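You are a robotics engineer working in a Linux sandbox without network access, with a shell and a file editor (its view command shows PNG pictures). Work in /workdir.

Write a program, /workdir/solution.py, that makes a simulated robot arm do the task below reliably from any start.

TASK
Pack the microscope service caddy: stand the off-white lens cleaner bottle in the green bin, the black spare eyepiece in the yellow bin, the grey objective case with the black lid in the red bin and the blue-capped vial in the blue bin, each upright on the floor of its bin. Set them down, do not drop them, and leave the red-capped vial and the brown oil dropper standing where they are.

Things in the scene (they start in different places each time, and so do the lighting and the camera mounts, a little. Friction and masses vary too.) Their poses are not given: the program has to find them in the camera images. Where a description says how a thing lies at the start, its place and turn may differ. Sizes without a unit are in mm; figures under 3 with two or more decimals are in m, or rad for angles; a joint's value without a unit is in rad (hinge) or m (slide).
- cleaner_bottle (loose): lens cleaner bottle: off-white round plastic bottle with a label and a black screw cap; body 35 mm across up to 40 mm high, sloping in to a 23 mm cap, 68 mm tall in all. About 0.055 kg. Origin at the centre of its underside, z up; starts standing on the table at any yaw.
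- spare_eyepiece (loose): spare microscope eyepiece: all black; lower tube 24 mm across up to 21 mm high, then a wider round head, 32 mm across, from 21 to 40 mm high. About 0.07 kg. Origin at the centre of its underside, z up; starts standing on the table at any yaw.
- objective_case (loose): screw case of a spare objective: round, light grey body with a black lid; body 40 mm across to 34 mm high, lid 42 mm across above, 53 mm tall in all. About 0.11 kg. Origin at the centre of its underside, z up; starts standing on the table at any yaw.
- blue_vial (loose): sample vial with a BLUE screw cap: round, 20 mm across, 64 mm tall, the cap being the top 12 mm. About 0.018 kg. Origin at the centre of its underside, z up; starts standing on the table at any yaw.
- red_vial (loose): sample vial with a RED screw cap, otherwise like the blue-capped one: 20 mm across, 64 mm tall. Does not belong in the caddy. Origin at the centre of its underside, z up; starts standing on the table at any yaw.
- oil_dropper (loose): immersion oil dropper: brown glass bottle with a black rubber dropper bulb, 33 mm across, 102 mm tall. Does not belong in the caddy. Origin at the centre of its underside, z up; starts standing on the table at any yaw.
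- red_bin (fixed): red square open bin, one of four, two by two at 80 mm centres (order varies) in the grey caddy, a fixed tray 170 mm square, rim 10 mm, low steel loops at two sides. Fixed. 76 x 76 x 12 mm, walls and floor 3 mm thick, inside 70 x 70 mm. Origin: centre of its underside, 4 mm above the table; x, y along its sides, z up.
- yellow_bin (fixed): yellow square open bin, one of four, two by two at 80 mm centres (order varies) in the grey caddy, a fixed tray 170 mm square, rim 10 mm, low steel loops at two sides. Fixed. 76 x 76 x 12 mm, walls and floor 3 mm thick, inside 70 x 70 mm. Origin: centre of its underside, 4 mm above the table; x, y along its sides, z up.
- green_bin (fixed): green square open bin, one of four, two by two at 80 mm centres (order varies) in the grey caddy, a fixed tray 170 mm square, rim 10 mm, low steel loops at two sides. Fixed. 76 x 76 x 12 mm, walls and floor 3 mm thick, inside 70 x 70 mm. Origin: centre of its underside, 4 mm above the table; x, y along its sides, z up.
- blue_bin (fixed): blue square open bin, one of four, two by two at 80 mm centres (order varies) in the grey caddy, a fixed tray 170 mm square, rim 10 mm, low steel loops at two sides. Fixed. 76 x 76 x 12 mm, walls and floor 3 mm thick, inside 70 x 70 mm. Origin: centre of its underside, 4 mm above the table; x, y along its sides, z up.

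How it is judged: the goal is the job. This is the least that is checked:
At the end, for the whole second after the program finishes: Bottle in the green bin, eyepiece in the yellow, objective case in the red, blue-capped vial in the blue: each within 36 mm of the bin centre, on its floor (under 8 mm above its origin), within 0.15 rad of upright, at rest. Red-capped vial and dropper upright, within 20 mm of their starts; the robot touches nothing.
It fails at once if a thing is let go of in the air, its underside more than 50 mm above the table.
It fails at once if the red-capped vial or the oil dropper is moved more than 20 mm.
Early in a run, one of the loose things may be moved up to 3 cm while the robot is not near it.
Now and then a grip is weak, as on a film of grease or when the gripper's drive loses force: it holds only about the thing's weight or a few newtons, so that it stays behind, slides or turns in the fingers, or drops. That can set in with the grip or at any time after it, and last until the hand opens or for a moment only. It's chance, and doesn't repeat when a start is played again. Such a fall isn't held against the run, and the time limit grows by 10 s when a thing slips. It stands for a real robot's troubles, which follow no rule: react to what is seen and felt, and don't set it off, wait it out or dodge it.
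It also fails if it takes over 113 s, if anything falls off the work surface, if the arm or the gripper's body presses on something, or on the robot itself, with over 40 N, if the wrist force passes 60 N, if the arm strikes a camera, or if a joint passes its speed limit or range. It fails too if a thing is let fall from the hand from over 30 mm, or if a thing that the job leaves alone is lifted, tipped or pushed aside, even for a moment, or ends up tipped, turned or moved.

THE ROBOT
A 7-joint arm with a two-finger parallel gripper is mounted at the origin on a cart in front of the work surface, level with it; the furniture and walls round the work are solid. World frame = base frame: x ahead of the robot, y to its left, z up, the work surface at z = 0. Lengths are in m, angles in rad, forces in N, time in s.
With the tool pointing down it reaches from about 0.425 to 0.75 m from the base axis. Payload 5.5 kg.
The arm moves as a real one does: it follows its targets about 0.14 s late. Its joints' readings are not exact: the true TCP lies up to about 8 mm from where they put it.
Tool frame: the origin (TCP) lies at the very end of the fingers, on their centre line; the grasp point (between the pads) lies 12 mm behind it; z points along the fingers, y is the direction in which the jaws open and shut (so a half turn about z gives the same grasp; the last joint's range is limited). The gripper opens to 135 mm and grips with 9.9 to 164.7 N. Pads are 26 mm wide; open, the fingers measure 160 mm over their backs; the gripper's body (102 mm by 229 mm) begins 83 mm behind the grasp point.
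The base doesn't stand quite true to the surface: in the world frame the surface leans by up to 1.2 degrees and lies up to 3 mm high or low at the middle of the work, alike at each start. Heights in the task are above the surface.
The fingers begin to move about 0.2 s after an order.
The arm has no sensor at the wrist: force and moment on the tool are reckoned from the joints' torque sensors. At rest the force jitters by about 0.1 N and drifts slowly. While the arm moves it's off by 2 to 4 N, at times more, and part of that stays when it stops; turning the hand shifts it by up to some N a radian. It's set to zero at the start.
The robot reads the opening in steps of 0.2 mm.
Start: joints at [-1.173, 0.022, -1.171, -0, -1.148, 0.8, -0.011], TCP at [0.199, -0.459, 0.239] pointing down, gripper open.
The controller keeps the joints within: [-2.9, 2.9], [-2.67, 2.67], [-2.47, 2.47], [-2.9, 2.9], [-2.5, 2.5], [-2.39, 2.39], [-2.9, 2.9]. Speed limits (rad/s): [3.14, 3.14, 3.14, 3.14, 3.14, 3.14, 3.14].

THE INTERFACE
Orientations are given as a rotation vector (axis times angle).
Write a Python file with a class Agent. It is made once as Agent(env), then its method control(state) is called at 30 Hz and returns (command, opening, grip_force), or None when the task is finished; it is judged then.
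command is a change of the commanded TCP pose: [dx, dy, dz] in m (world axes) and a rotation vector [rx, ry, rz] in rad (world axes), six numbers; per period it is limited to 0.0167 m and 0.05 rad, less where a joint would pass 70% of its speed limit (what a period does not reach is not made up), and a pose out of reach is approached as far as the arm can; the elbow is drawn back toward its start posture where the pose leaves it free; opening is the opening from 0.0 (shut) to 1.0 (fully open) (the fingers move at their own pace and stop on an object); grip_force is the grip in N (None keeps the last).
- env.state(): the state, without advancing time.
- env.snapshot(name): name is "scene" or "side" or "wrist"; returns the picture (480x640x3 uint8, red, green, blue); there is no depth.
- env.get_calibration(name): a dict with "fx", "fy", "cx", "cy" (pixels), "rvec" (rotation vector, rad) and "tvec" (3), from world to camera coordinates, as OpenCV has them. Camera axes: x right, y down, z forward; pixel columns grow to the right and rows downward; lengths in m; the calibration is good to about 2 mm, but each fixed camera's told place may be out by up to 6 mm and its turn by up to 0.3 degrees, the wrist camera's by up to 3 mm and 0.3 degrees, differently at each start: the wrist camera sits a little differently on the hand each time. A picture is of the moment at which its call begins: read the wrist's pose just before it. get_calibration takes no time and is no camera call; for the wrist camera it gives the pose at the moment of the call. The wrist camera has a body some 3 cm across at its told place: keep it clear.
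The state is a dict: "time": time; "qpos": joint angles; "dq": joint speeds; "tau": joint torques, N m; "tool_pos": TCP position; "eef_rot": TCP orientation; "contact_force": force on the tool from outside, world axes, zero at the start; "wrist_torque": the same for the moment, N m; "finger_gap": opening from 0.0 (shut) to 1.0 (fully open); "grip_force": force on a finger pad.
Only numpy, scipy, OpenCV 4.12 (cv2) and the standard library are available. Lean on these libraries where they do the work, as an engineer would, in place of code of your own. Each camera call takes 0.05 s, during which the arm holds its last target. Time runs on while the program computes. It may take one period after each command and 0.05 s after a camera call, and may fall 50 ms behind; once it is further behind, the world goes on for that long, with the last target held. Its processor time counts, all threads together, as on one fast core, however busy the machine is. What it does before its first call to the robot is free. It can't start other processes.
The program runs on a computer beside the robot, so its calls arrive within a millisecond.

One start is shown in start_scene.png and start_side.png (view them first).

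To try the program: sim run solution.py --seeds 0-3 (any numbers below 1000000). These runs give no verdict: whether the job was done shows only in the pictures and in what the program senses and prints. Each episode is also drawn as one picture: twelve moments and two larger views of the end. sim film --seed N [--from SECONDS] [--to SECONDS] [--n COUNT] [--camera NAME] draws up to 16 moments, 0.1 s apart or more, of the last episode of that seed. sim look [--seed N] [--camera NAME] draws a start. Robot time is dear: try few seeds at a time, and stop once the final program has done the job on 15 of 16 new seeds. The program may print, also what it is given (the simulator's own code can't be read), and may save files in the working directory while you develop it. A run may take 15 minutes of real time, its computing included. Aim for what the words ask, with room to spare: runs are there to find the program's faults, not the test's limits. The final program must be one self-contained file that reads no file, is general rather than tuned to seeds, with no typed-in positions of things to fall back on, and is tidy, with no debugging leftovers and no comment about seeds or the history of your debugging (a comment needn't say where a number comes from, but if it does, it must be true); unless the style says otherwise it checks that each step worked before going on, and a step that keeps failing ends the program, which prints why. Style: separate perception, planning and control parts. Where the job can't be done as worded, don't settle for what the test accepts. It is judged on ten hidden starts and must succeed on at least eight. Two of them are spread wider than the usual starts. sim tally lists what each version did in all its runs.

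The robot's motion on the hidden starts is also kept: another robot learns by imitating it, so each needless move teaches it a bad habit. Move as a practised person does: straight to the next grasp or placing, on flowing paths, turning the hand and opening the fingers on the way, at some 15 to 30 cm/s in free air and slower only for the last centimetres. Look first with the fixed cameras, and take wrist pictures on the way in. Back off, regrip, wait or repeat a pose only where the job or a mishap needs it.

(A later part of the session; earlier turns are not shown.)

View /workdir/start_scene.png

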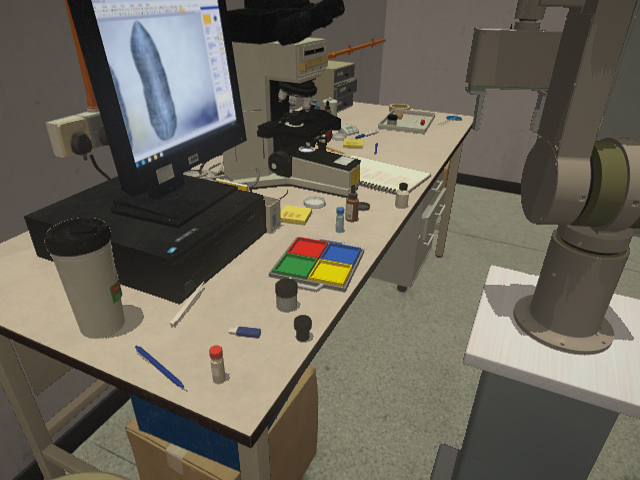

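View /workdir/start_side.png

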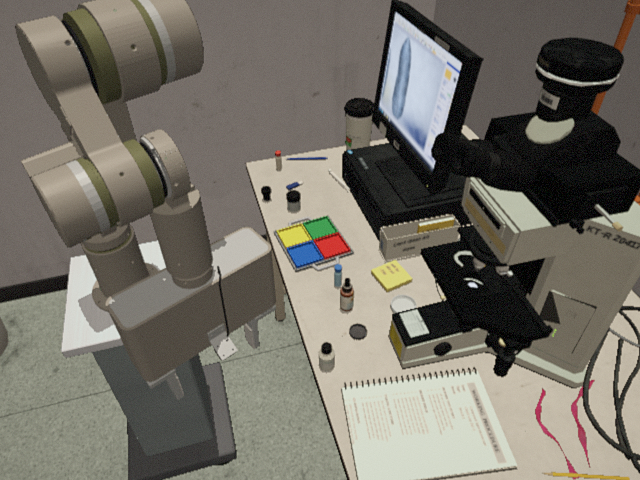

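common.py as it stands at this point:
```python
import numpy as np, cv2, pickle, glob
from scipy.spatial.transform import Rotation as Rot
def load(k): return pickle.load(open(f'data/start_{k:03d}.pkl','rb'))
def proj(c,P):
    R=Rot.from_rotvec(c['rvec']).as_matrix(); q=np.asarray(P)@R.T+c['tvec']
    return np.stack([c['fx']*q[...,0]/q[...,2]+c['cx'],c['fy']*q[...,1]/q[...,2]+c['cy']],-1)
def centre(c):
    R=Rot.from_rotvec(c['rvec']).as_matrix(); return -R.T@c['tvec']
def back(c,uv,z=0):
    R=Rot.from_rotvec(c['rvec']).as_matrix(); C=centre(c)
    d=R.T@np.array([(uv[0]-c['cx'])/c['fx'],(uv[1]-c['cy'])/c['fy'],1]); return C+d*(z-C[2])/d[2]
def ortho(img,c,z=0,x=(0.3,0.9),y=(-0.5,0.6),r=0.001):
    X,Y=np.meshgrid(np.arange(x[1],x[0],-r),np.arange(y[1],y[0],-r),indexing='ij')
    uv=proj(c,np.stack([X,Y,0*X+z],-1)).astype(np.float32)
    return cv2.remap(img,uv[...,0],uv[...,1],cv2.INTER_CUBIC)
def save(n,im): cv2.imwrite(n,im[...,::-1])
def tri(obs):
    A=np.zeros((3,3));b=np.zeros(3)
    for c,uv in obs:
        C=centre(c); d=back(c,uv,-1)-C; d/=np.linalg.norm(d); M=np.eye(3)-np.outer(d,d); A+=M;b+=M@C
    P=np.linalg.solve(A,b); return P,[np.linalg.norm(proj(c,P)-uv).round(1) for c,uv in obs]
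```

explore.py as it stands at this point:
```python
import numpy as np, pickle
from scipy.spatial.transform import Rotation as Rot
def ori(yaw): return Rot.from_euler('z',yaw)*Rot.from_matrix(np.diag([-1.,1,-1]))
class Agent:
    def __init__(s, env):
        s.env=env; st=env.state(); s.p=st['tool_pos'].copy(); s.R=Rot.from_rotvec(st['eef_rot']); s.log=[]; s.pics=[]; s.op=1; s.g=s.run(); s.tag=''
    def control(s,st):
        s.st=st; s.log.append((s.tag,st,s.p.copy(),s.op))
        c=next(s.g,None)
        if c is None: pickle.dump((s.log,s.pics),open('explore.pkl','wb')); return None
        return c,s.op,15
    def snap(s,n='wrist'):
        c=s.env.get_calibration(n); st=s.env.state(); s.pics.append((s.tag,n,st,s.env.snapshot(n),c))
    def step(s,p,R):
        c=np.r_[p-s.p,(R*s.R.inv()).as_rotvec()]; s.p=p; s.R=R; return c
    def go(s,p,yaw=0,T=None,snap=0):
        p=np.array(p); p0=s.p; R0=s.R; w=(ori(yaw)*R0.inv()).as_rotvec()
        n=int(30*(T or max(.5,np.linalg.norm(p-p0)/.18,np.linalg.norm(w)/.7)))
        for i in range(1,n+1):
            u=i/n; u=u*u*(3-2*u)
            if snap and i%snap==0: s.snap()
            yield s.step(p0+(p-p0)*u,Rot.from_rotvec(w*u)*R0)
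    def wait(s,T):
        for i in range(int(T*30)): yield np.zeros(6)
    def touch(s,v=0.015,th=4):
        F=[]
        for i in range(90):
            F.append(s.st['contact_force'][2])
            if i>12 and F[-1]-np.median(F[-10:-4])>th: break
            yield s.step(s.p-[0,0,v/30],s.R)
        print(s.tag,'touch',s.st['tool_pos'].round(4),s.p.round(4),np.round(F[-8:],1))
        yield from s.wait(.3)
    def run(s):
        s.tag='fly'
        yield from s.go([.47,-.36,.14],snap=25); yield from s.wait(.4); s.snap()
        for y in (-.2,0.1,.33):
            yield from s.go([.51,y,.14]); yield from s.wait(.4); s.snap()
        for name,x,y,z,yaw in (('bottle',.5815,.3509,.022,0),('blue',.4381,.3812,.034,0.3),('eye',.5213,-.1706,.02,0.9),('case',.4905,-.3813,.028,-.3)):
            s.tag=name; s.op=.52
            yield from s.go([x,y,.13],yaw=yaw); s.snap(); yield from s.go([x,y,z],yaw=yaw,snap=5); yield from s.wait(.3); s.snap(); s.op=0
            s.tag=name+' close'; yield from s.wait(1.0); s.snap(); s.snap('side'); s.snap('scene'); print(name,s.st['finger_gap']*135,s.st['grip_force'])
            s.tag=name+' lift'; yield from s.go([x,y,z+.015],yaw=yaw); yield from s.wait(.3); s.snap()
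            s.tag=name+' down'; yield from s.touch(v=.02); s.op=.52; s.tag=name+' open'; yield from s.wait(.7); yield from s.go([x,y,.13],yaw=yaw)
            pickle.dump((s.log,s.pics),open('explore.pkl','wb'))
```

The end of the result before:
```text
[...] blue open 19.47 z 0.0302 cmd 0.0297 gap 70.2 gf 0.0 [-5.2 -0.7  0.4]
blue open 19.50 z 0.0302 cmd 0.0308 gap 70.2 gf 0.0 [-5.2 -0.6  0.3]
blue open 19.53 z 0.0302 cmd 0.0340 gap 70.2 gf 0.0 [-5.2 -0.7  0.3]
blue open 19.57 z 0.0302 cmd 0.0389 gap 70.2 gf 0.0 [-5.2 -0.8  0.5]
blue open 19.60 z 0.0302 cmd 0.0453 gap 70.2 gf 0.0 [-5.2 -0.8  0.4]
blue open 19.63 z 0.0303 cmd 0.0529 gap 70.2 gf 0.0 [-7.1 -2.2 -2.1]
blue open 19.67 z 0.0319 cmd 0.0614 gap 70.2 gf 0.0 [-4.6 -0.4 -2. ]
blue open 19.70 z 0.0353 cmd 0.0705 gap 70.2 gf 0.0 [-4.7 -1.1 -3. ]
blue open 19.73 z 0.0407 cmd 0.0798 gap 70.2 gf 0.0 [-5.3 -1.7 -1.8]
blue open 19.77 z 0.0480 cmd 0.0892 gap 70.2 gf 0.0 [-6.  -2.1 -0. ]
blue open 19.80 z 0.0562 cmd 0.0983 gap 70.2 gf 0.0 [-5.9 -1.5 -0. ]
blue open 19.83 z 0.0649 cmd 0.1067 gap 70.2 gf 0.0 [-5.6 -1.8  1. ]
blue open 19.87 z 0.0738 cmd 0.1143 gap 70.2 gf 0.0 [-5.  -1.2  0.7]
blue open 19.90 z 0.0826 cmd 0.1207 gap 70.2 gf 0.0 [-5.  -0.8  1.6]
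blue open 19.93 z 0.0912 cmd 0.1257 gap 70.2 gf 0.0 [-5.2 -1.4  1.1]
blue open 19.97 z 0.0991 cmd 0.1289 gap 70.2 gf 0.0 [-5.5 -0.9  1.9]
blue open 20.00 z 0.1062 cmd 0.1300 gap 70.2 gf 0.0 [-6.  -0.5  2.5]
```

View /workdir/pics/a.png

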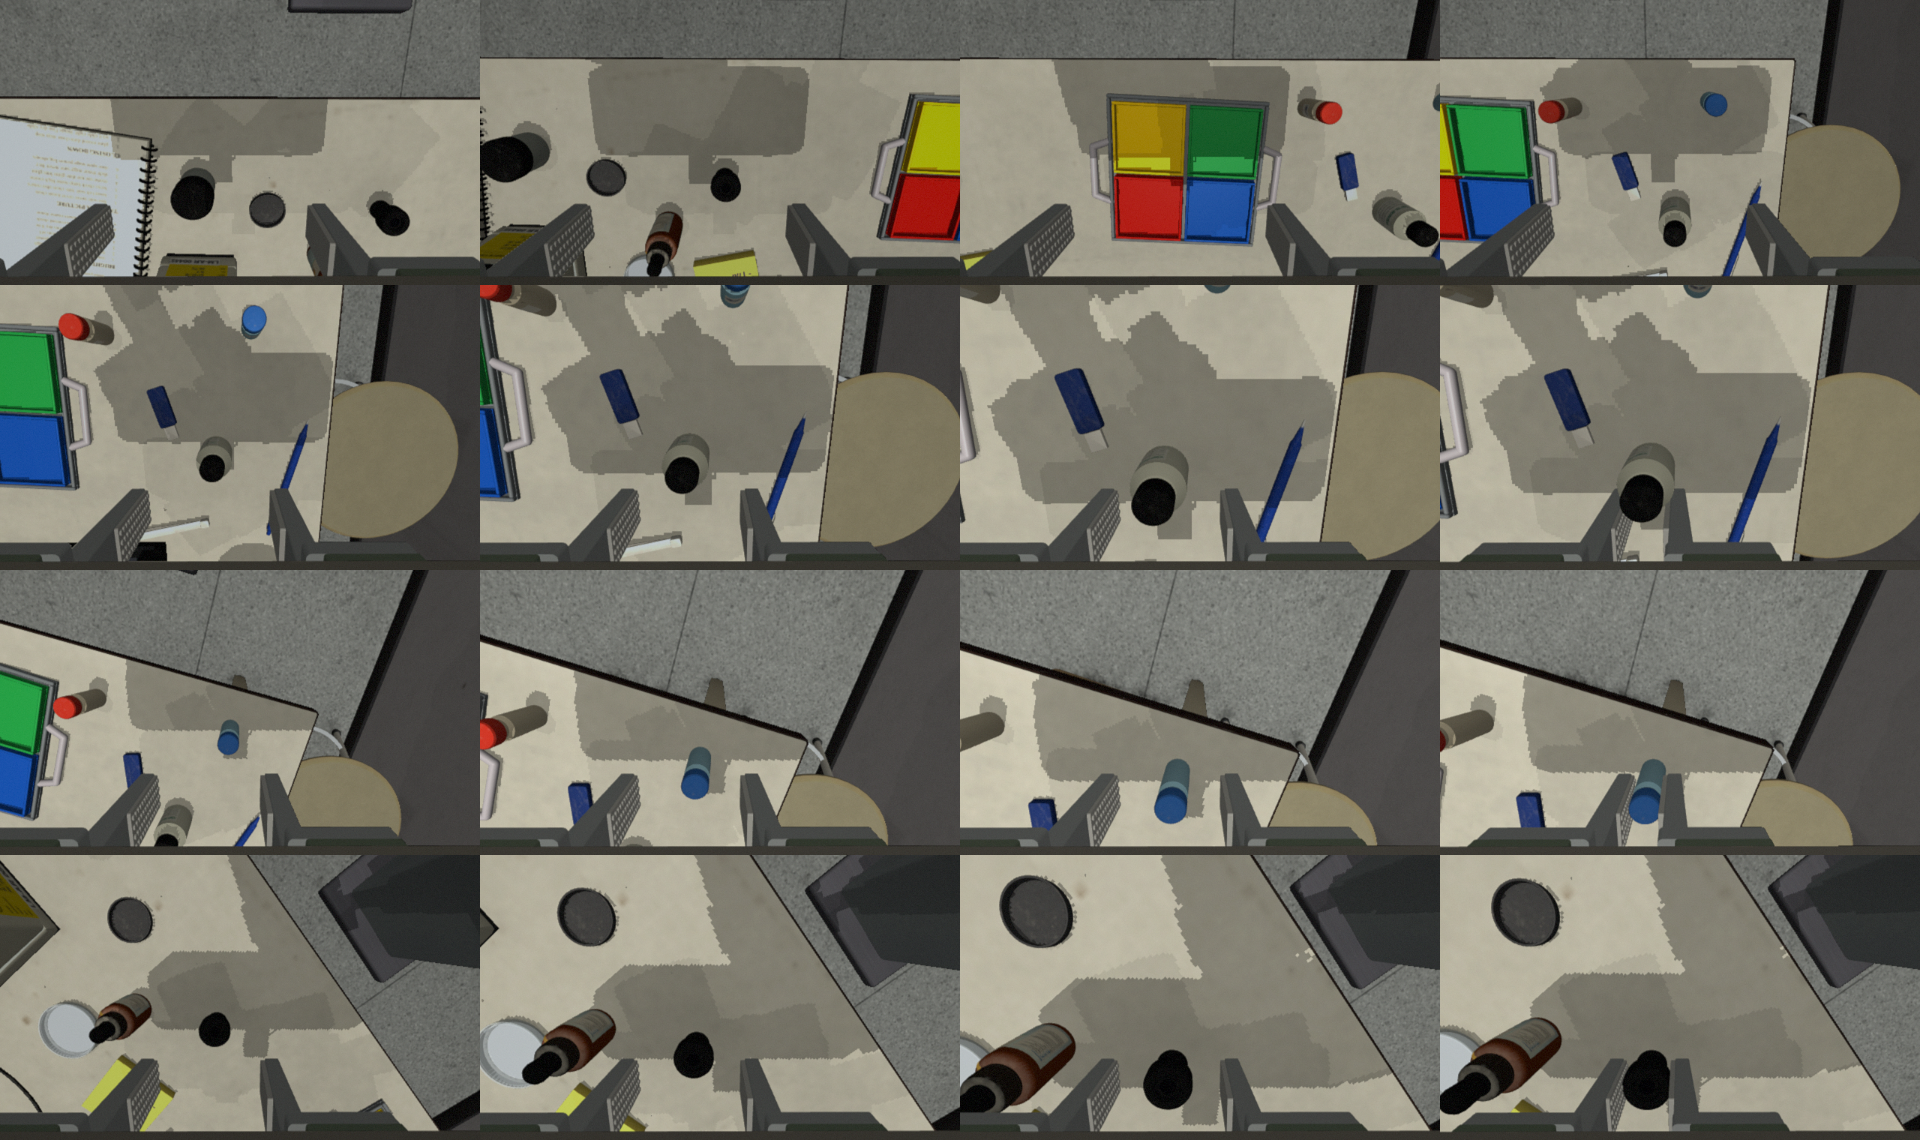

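```bash
cd /workdir; python3 -c "
from common import *
log,pics=pickle.load(open('explore.pkl','rb'))
w=[p for p in pics if p[1]=='wrist']
def rect(i,xy,z0=0.005):
    im,c=w[i][3],w[i][4]; C=centre(c); d=np.array(xy)-C[:2]; d/=np.linalg.norm(d); e=np.array([-d[1],d[0]])
    Z,U=np.meshgrid(np.arange(.125,-.02,-.0002),np.arange(-.03,.03,.0002),indexing='ij')
    uv=proj(c,np.stack([xy[0]+U*e[0],xy[1]+U*e[1],Z+z0],-1)).astype(np.float32)
    o=cv2.remap(im,uv[...,0],uv[...,1],cv2.INTER_CUBIC); o=(255*(o/255.)**.7).astype(np.uint8)
    for z in range(0,120,10): cv2.line(o,(0,625-5*z),(30,625-5*z),(255,0,255)); cv2.putText(o,str(z),(0,622-5*z),0,.4,(255,255,0))
    return o
def rf(k,n,xy):
    w.append((0,0,0,*load(k)[n])); return rect(-1,xy,0)
save('pics/a.png',np.hstack([rect(22,(.583,-.236)),rect(15,(.4439,.2349)),rect(17,(.438,.381)),rect(10,(.565,.351)),rf(5,'scene',(.5815,.3509)),rf(6,'scene',(.5778,-.2362))]))
print(load(3)['scene'][0].shape)
save('pics/b.png',np.hstack([cv2.resize(load(k)['scene'][0][y:y+80,x:x+50],None,fx=8,fy=8,interpolation=cv2.INTER_CUBIC) for k,x,y in ((3,218,300),(11,200,290),(15,200,320),(10,200,360))]))
"
```

View /workdir/pics/a.png

View /workdir/pics/b.png

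```text
(480, 640, 3)
```

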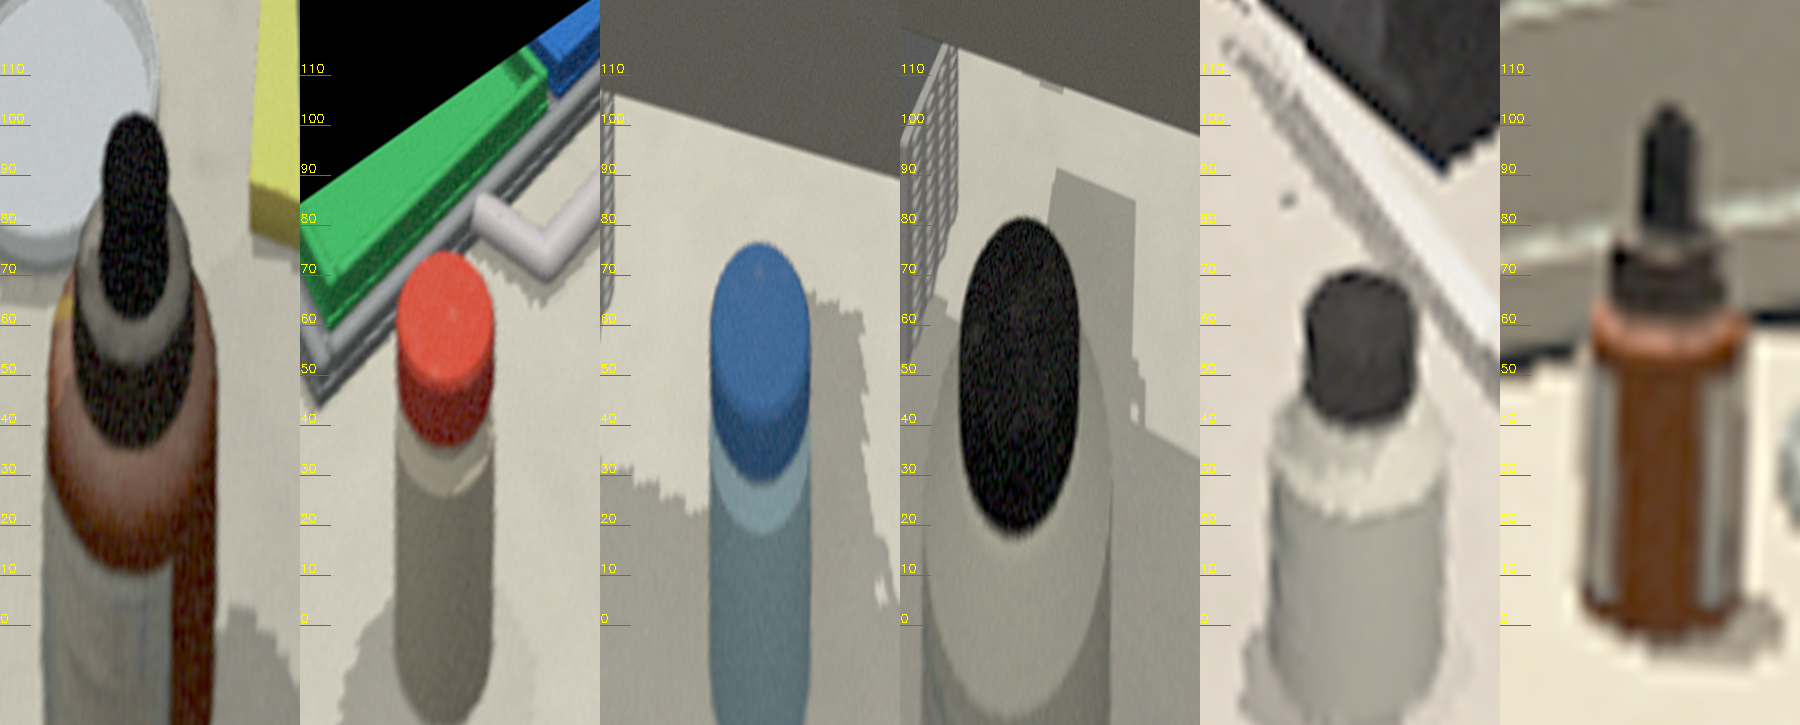

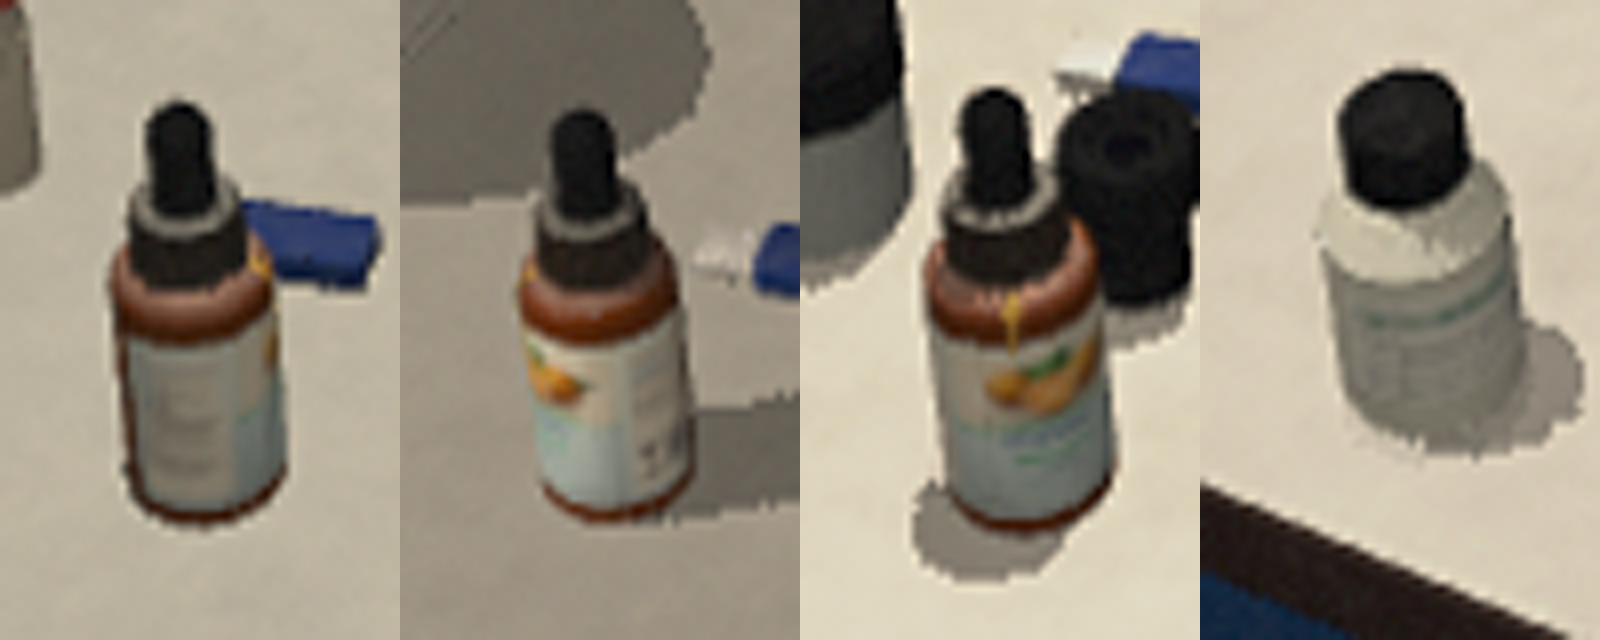

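```bash
cd /workdir; cat > p0_head.py <<'E'
"""Pack the microscope service caddy: four things, each upright in the bin of its colour.

Parts: workcell and task data; perception (shape models matched against colour evidence);
planning (hand turn, paths and order, checked for clearance); control (path following, gripping,
setting down, and the task's sequence with its checks).
"""
import itertools
from dataclasses import dataclass, replace

import cv2
import numpy as np
from scipy import ndimage
from scipy.spatial.transform import Rotation

cv2.setNumThreads(1)

# ======================================================================================
# Workcell and task data
# ======================================================================================

UP = np.array([0.0, 0.0, 1.0])
SEARCH_X, SEARCH_Y = (0.39, 0.665), (-0.46, 0.46)   # the free strip of the bench
BIN_COLOURS = ("red", "yellow", "green", "blue")
BIN_PITCH, BIN_FLOOR, BIN_RIM = 0.080, 0.007, 0.016
QUADRANTS = np.array([[1, 1], [-1, 1], [-1, -1], [1, -1]]) * BIN_PITCH / 2


def surface_height(xy):
    """Height of the slightly leaning bench top in the base frame."""
    xy = np.asarray(xy)
    return 0.001 - 0.006 * xy[..., 1]


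def on_surface(xy, height=0.0):
    xy = np.asarray(xy, float)[..., :2]
    return np.concatenate([xy, (surface_height(xy) + height)[..., None]], axis=-1)


def heading(angle):
    return np.array([np.cos(angle), np.sin(angle), 0.0])


def unit(v):
    return v / np.maximum(np.linalg.norm(v, axis=-1, keepdims=True), 1e-9)


@dataclass(frozen=True)
class Kind:
    """A round thing, as a stack of bands (top height, lower radius, upper radius, colour) in mm."""
    name: str
    bands: tuple
    bin: str = None            # where it belongs; None if it is to be left alone
    grip_height: float = 0.0   # of the fingertips above its underside

    @property
    def height(self):
        return self.bands[-1][0] / 1000

    @property
    def radius(self):
        return max(max(band[1:3]) for band in self.bands) / 1000


KINDS = (
    Kind("cleaner bottle", ((40, 17.5, 17.5, "white"), (53, 17.5, 10, "white"),
                            (68, 11.5, 11.5, "black")), "green", 0.020),
    Kind("spare eyepiece", ((21, 12, 12, "black"), (40, 15.5, 15.5, "black")), "yellow", 0.018),
    Kind("objective case", ((34, 20, 20, "grey"), (53, 21, 21, "black")), "red", 0.022),
    Kind("blue vial", ((52, 10, 10, "pale blue"), (64, 10, 10, "blue")), "blue", 0.026),
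    Kind("red vial", ((52, 10, 10, "white"), (64, 10, 10, "red"))),
    Kind("oil dropper", ((52, 16.5, 16.5, "any"), (57, 16.5, 16.5, "brown"), (64, 16.5, 11, "brown"),
                         (75, 12, 12, "black"), (77, 12, 12, "any"), (102, 6.3, 6.3, "black"))),
)


@dataclass(frozen=True, eq=False)
class Sighting:
    """Where a thing is: its middle, its axis (toward the cap) and how well it matched (up to 1)."""
    kind: Kind
    centre: np.ndarray
    axis: np.ndarray
    quality: float = 0.0

    @property
    def upright(self):
        return self.axis[2] > 0.9


@dataclass(frozen=True, eq=False)
class Caddy:
    centre: np.ndarray   # x, y
    yaw: float
    colours: tuple       # of the four quadrants
    quality: float = 0.0

    def points(self, local, height):
        c, s = np.cos(self.yaw), np.sin(self.yaw)
        return on_surface(self.centre + local @ np.array([[c, s], [-s, c]]), height)

    def floor(self, colour):
        """The middle of a bin's floor."""
        return self.points(QUADRANTS[self.colours.index(colour)], BIN_FLOOR)


class StepFailed(Exception):
    """A step of the job cannot be completed."""


E
cat > p1_perc.py <<'E'
# ======================================================================================
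# Perception
# ======================================================================================

# Colour: (weight as evidence, hue range in degrees, saturation range, brightness range), with the
# bench top as white of brightness 1.
COLOURS = {
    "any": (0.0, None, (-1, 2), (-1, 9)),
    "black": (1.0, None, (-1, 2), (-1, 0.20)),
    "grey": (0.4, None, (-1, 0.30), (0.16, 0.80)),
    "white": (0.2, None, (-1, 0.25), (0.28, 9)),
    "brown": (1.0, (-10, 35), (0.22, 2), (0.12, 1.1)),
    "pale blue": (0.6, (180, 222), (0.14, 0.68), (0.25, 9)),
    "red": (1.5, (-20, 15), (0.50, 2), (0.25, 9)),
    "yellow": (1.0, (35, 72), (0.55, 2), (0.30, 9)),
    "green": (1.0, (100, 170), (0.40, 2), (0.20, 9)),
    "blue": (1.5, (200, 230), (0.50, 2), (0.25, 9)),
}
COLOUR_INDEX = {name: i for i, name in enumerate(COLOURS)}
LEVELS, BRIGHTEST = 40, 1.5   # the colour cube is cut into LEVELS**3 cells
HIDDEN = LEVELS ** 3          # code of a pixel that tells nothing


def build_evidence_table():
    """For each colour and colour cell, the evidence from -1 (not that colour) to 1 (that colour)."""
    def within(x, limits, softness):
        return np.clip(np.minimum(x - limits[0], limits[1] - x) / softness, -1, 1)

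    steps = (np.arange(LEVELS) + 0.5) * BRIGHTEST / LEVELS
    rgb = np.stack(np.meshgrid(steps, steps, steps, indexing="ij"), -1).reshape(1, -1, 3)
    hue, saturation, value = cv2.cvtColor(rgb.astype(np.float32), cv2.COLOR_RGB2HSV)[0].T
    table = np.zeros((len(COLOURS), HIDDEN + 1), np.float32)
    for row, (_, hues, saturations, values) in zip(table, COLOURS.values()):
        row[:HIDDEN] = np.minimum(within(saturation, saturations, 0.08), within(value, values, 0.07))
        if hues:
            unwrapped = (hue - np.mean(hues) + 180) % 360 - 180 + np.mean(hues)
            row[:HIDDEN] = np.minimum(row[:HIDDEN], within(unwrapped, hues, 5))
    return table


EVIDENCE = build_evidence_table()


def grid(xs, ys):
    return np.stack(np.meshgrid(xs, ys, indexing="ij"), -1).reshape(-1, 2)


def square(reach, step):
    steps = np.arange(-round(reach / step), round(reach / step) + 1) * step
    return grid(steps, steps)


def bench_grid(step):
    return grid(np.arange(*SEARCH_X, step), np.arange(*SEARCH_Y, step))


def box_corners(low, high):
    return np.array(list(itertools.product(*zip(low, high))))


class View:
    """A calibrated picture, reduced to colour cells balanced on the bench top."""

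    def __init__(self, image, calibration):
        self.rotation = Rotation.from_rotvec(calibration["rvec"]).as_matrix()
        self.position = -self.rotation.T @ calibration["tvec"]
        self.focal = np.array([calibration["fx"], calibration["fy"]])
        self.principal = np.array([calibration["cx"], calibration["cy"]])
        self.image = image
        self.cells = None

    def project(self, points):
        local = (points - self.position) @ self.rotation.T
        return local[..., :2] / np.maximum(local[..., 2:], 1e-3) * self.focal + self.principal

    def balance(self):
        """Scale the colours between the picture's black and the lit bench top."""
        u, v = np.rint(self.project(on_surface(bench_grid(0.01)))).astype(int).T
        inside = (u >= 0) & (u < self.image.shape[1]) & (v >= 0) & (v < self.image.shape[0])
        bench = self.image[v[inside], u[inside]].astype(float)
        if len(bench) < 20:
            bench = self.image[::16, ::16].reshape(-1, 3).astype(float)
        plain = bench[np.ptp(bench, axis=1) <= 0.4 * bench.max(axis=1)]
        order = np.argsort(plain.sum(axis=1))
        white = np.median(plain[order[len(order) // 2:]], axis=0)
        coarse = cv2.resize(self.image, None, fx=0.25, fy=0.25, interpolation=cv2.INTER_AREA)
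        black = min(np.percentile(coarse.max(axis=2), 0.3), 0.3 * white.min())
        level = (np.arange(256)[:, None] - black) / (white - black) * LEVELS / BRIGHTEST
        levels = cv2.LUT(self.image, np.clip(level, 0, LEVELS - 1).astype(np.uint8)[None])
        cells = levels.astype(np.int32)
        self.cells = (cells[..., 0] * LEVELS + cells[..., 1]) * LEVELS + cells[..., 2]
        self.cells[[0, -1]] = self.cells[:, [0, -1]] = HIDDEN
        return self

    def hide(self, points):
        """Disregard the pixels covered by the convex hull of some points."""
        hull = cv2.convexHull(np.rint(np.clip(self.project(points), -5000, 5000)).astype(np.int32))
        cv2.fillConvexPoly(self.cells, hull, HIDDEN)

    def cells_at(self, points):
        pixels = (self.project(points) + 0.5).astype(np.int32)
        height, width = self.cells.shape
        return self.cells[np.clip(pixels[..., 1], 0, height - 1), np.clip(pixels[..., 0], 0, width - 1)]


class Pattern:
    """Points that should have a colour (weight > 0) and points round them that should not."""

    def __init__(self, points, colours, weights):
        self.points, self.colours = points, colours
        self.weights = (weights / weights[weights > 0].sum()).astype(np.float32)
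        self.mass = weights[weights > 0].sum()

    def thinned(self, count):
        """About `count` of the points, evenly picked."""
        keep = np.unique((np.arange(count) * 0.6180339887 % 1 * len(self.points)).astype(int))
        return Pattern(self.points[keep], self.colours[keep], self.weights[keep])

    def match(self, view, points):
        """Quality (up to 1) of each set of these points, as placed in the world."""
        evidence = EVIDENCE[self.colours, view.cells_at(points)]
        return np.where(self.weights > 0, evidence, np.maximum(evidence, 0) * 2) @ self.weights

    def visible_share(self, view, points):
        return (view.cells_at(points) != HIDDEN) @ np.maximum(self.weights, 0)


class Shape:
    """The looks of one kind of thing from every elevation."""
    CELL, RING, ANGLE_STEP = 1.5, 4.5, np.radians(7.5)   # mm, mm, rad

    def __init__(self, kind):
        self.kind = kind
        self.fine = [self._draw(i * self.ANGLE_STEP) for i in range(round(np.pi / self.ANGLE_STEP) + 1)]
        self.coarse = [pattern.thinned(110) for pattern in self.fine]
        self.mass = np.mean([pattern.mass for pattern in self.fine])

    def _draw(self, angle):
        """Ray-cast the thing from `angle` off its axis; the viewer is in its x-z plane."""
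        tops, lower, upper, names = zip(*self.kind.bands)
        tops, lower, upper = np.array([tops, lower, upper], float)
        bottoms = np.r_[0, tops[:-1]]
        toward = np.array([np.sin(angle), 0, np.cos(angle)])
        upward = np.array([-np.cos(angle), 0, np.sin(angle)])
        reach = np.hypot(tops[-1] / 2, 1000 * self.kind.radius) + self.RING
        rows, columns = (self.CELL * np.arange(-(n // self.CELL) - 0.5, n // self.CELL + 1)
                         for n in (reach, 1000 * self.kind.radius + self.RING))
        depths = np.arange(reach, -reach, -0.5)
        plane = rows[:, None, None] * upward + columns[None, :, None] * np.array([0, 1, 0])
        x, y, z = np.moveaxis(plane[:, :, None] + depths[:, None] * toward, -1, 0)
        z = z + tops[-1] / 2
        band = np.minimum(np.searchsorted(tops, z), len(tops) - 1)
        radius = lower[band] + (upper - lower)[band] * (z - bottoms[band]) / (tops - bottoms)[band]
        solid = (z >= 0) & (z <= tops[-1]) & (np.hypot(x, y) <= radius)
        hit, first = solid.any(axis=2), solid.argmax(axis=2)
        distance, nearest = ndimage.distance_transform_edt(~hit, self.CELL, return_indices=True)
        band = np.take_along_axis(band, first[..., None], 2)[..., 0][tuple(nearest)]
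        points = plane + depths[first[tuple(nearest)]][..., None] * toward
        colours = np.array([COLOUR_INDEX[name] for name in names])[band]
        weights = np.array([COLOURS[name][0] for name in names])[band]
        outlined = np.array([name not in ("white", "grey") for name in names])[band]
        weights = np.where(hit, weights, -0.5 * weights * outlined * (distance <= self.RING))
        used = weights != 0
        return Pattern(points[used] / 1000, colours[used], weights[used])

    def _place(self, view, centres, axis, patterns):
        """Yield (selection, pattern, world points) for each group of centres seen at one angle."""
        toward = unit(view.position - centres)
        along = toward @ axis
        across = unit(toward - along[:, None] * axis + 1e-7)
        frames = np.stack([across, np.cross(axis, across), np.broadcast_to(axis, across.shape)], 1)
        steps = np.rint(np.arccos(np.clip(along, -1, 1)) / self.ANGLE_STEP).astype(int)
        if np.ptp(steps) <= 1:
            steps[:] = np.median(steps)
        for step in np.unique(steps):
            chosen = steps == step
            yield chosen, patterns[step], patterns[step].points @ frames[chosen] + centres[chosen, None]

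    def match(self, view, centres, axis, fine=False):
        quality = np.zeros(len(centres))
        for chosen, pattern, points in self._place(view, centres, axis, self.fine if fine else self.coarse):
            quality[chosen] = pattern.match(view, points)
        return quality

    def visible_share(self, view, sighting):
        (_, pattern, points), = self._place(view, sighting.centre[None], sighting.axis, self.coarse)
        return pattern.visible_share(view, points)[0]


SHAPES = {kind: Shape(kind) for kind in KINDS}


def outline(sighting, grow=0.0):
    """Rings of points at both ends of each band of a thing, shaped (band, point, 3)."""
    side = unit(np.cross(sighting.axis, [0.36, 0.48, 0.8]))
    angles = np.linspace(0, 2 * np.pi, 12, endpoint=False)[:, None]
    ring = np.cos(angles) * side + np.sin(angles) * np.cross(sighting.axis, side)
    base = sighting.centre - sighting.axis * sighting.kind.height / 2
    bands, bottom = [], 0
    for top, lower, upper, _ in sighting.kind.bands:
        bands.append(np.vstack([base + sighting.axis * z / 1000 + ring * (r / 1000 + grow)
                                for z, r in ((bottom, lower), (top, upper))]))
        bottom = top
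    return np.array(bands)


def hide_thing(view, sighting, grow=0.002):
    for band in outline(sighting, grow):
        view.hide(band)


def refine(view, guess, reach):
    """The best match to a thing within `reach` of a guess, at the same height and with the same axis."""
    shape, centre = SHAPES[guess.kind], guess.centre
    for span, step, fine in ((reach, 0.003, False), (0.003, 0.0015, True), (0.001, 0.0005, True)):
        centres = centre + np.pad(square(span, step), ((0, 0), (0, 1)))
        quality = shape.match(view, centres, guess.axis, fine)
        centre = centres[quality.argmax()]
    return replace(guess, centre=centre, quality=quality.max())


def caddy_pattern(colours):
    """Points of the caddy in its own frame: inside each bin, and just outside it."""
    local = square(0.044, 0.004)
    distance = np.abs(local).max(axis=1)
    local, inside = local[np.abs(distance - 0.038) > 0.001], distance[np.abs(distance - 0.038) > 0.001] < 0.038
    return Pattern(np.vstack([local + quadrant for quadrant in QUADRANTS]),
                   np.repeat([COLOUR_INDEX[colour] for colour in colours], len(local)),
                   np.tile(np.where(inside, 1.0, -0.5), 4))


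def refine_caddy(view, guess):
    """Fit the caddy's place and turn to a picture by a shrinking pattern search."""
    pattern = caddy_pattern(guess.colours)
    moves = np.array(list(itertools.product((0, -1, 1), repeat=3))) * [1, 1, 10]
    pose = np.r_[guess.centre, guess.yaw]
    for step in (0.004, 0.004, 0.002, 0.002, 0.001, 0.0005):
        poses = pose + step * moves
        points = np.array([Caddy(p[:2], p[2], guess.colours).points(pattern.points, BIN_RIM - 0.002)
                           for p in poses])
        quality = pattern.match(view, points)
        pose = poses[quality.argmax()]
    return Caddy(pose[:2], pose[2], guess.colours, quality.max())


def find_caddy(views):
    """Search the bench for the four bins, and shift the fixed views so that they agree on them."""
    step = 0.004
    xs, ys = np.arange(*SEARCH_X, step), np.arange(*SEARCH_Y, step)
    plan = on_surface(grid(xs, ys), BIN_RIM)
    rows = [COLOUR_INDEX[colour] for colour in BIN_COLOURS]
    evidence = np.mean([EVIDENCE[rows][:, view.cells_at(plan)] for view in views], axis=0)
    cover = ndimage.uniform_filter(evidence.reshape(4, len(xs), len(ys)), (1, 17, 17), mode="constant", cval=-1)
    peaks = {colour: plan[plane.argmax(), :2] for colour, plane in zip(BIN_COLOURS, cover)}
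    best = Caddy(None, 0.0, (), -np.inf)
    centres = peaks["green"] + square(0.064, step)
    for yaw in np.radians(np.arange(-45, 45, 5)):
        spots = centres[:, None] + Caddy(np.zeros(2), yaw, ()).points(QUADRANTS, 0)[:, :2]
        cells = np.moveaxis((spots - [xs[0], ys[0]]) / step, -1, 0)
        fit = np.array([ndimage.map_coordinates(plane, cells, order=1, cval=-1) for plane in cover])
        for order in itertools.permutations(range(4)):
            quality = fit[order, :, range(4)].mean(axis=0)
            if quality.max() > best.quality:
                best = Caddy(centres[quality.argmax()], yaw, tuple(BIN_COLOURS[i] for i in order), quality.max())
    fits = [refine_caddy(view, best) for view in views]
    centre = np.mean([fit.centre for fit in fits], axis=0)
    for view, fit in zip(views, fits):
        view.position[:2] += centre - fit.centre
    return Caddy(centre, np.mean([fit.yaw for fit in fits]), best.colours, np.mean([fit.quality for fit in fits]))


def find_standing(views, kinds):
    """Find things standing on the bench, the plainest first; each is then hidden from the rest."""
    step = 0.004
    spots = bench_grid(step)
    size = (len(np.arange(*SEARCH_X, step)), -1)

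    def search(kind):
        centres = on_surface(spots, kind.height / 2)
        cap = on_surface(spots, kind.height - 0.006)
        total = np.zeros(len(spots))
        for view in views:
            likely = EVIDENCE[COLOUR_INDEX[kind.bands[-1][3]], view.cells_at(cap)] >= 0
            quality = np.full(len(spots), -0.3)
            if likely.any():
                quality[likely] = np.maximum(SHAPES[kind].match(view, centres[likely], UP), -0.3)
            total += ndimage.maximum_filter(quality.reshape(size), 3).ravel() + 0.2 * quality
        fits = [refine(view, Sighting(kind, centres[total.argmax()], UP), 0.006) for view in views]
        weights = [max(fit.quality, 0.01) ** 2 for fit in fits]
        centre = np.average([fit.centre for fit in fits], axis=0, weights=weights)
        return Sighting(kind, centre, UP, np.mean([fit.quality for fit in fits])), fits

    found, pending = {}, {kind: search(kind) for kind in kinds}
    while pending:
        kind = max(pending, key=lambda k: pending[k][0].quality * SHAPES[k].mass ** 0.25)
        found[kind], fits = pending.pop(kind)
        for view, fit in zip(views, fits):
            hide_thing(view, fit)
        for other, (sighting, _) in pending.items():
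            if np.linalg.norm(sighting.centre - found[kind].centre) < 0.08:
                pending[other] = search(other)
    return found


E
cat > tperc.py <<'E'
import time,sys
t=time.process_time()
exec(open('p0_head.py').read()+open('p1_perc.py').read())
print('init',time.process_time()-t)
import common as C, glob
np.set_printoptions(precision=3,suppress=True)
def draw(im,v,s,col=(0,255,255),f=1,o=(0,0)):
    for b in outline(s): cv2.polylines(im,[cv2.convexHull(np.rint((v.project(b)+.5-o)*f-.5).astype(np.int32))],True,col,1)
if __name__=='__main__':
  ims=[]
  for k in range(len(glob.glob('data/start*'))):
    d=C.load(k); t=time.process_time()
    vs=[View(*d[n]).balance() for n in ('scene','side')]; p=vs[0].position.copy()
    cad=find_caddy(vs); t1=time.process_time()
    f=find_standing(vs,KINDS)
    print(k,'%.2f %.2f'%(t1-t,time.process_time()-t1),cad.centre,'%.2f q%.2f'%(cad.yaw,cad.quality),(vs[0].position-p)[:2],' '.join('%s %.2f'%(x.name[:4],f[x].quality) for x in KINDS), 'mind %.3f'%min(np.linalg.norm((a.centre-b.centre)[:2]) for a,b in itertools.combinations(f.values(),2)))
    im=cv2.resize(d['scene'][0][160:410,180:450],None,fx=1.7,fy=1.7)
    for x,c in zip(KINDS,[(0,255,0),(255,255,0),(255,0,255),(0,255,255),(255,128,0),(255,255,255)]): draw(im,vs[0],f[x],c,1.7,(180,160))
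    ims.append(im)
  ims=ims[-16:]
  C.save('pics/a.png',np.vstack([np.hstack(ims[4*i:4*i+4]) for i in range(4)]))
E
OMP_NUM_THREADS=1 python3 tperc.py
```

View /workdir/pics/a.png

```text
Traceback (most recent call last):
  File "/workdir/tperc.py", line 3, in <module>
    exec(open('p0_head.py').read()+open('p1_perc.py').read())
    ~~~~^^^^^^^^^^^^^^^^^^^^^^^^^^^^^^^^^^^^^^^^^^^^^^^^^^^^^
  File "<string>", line 298, in <module>
  File "<string>", line 243, in __init__
  File "<string>", line 225, in thinned
IndexError: index 0 is out of bounds for axis 0 with size 0
```

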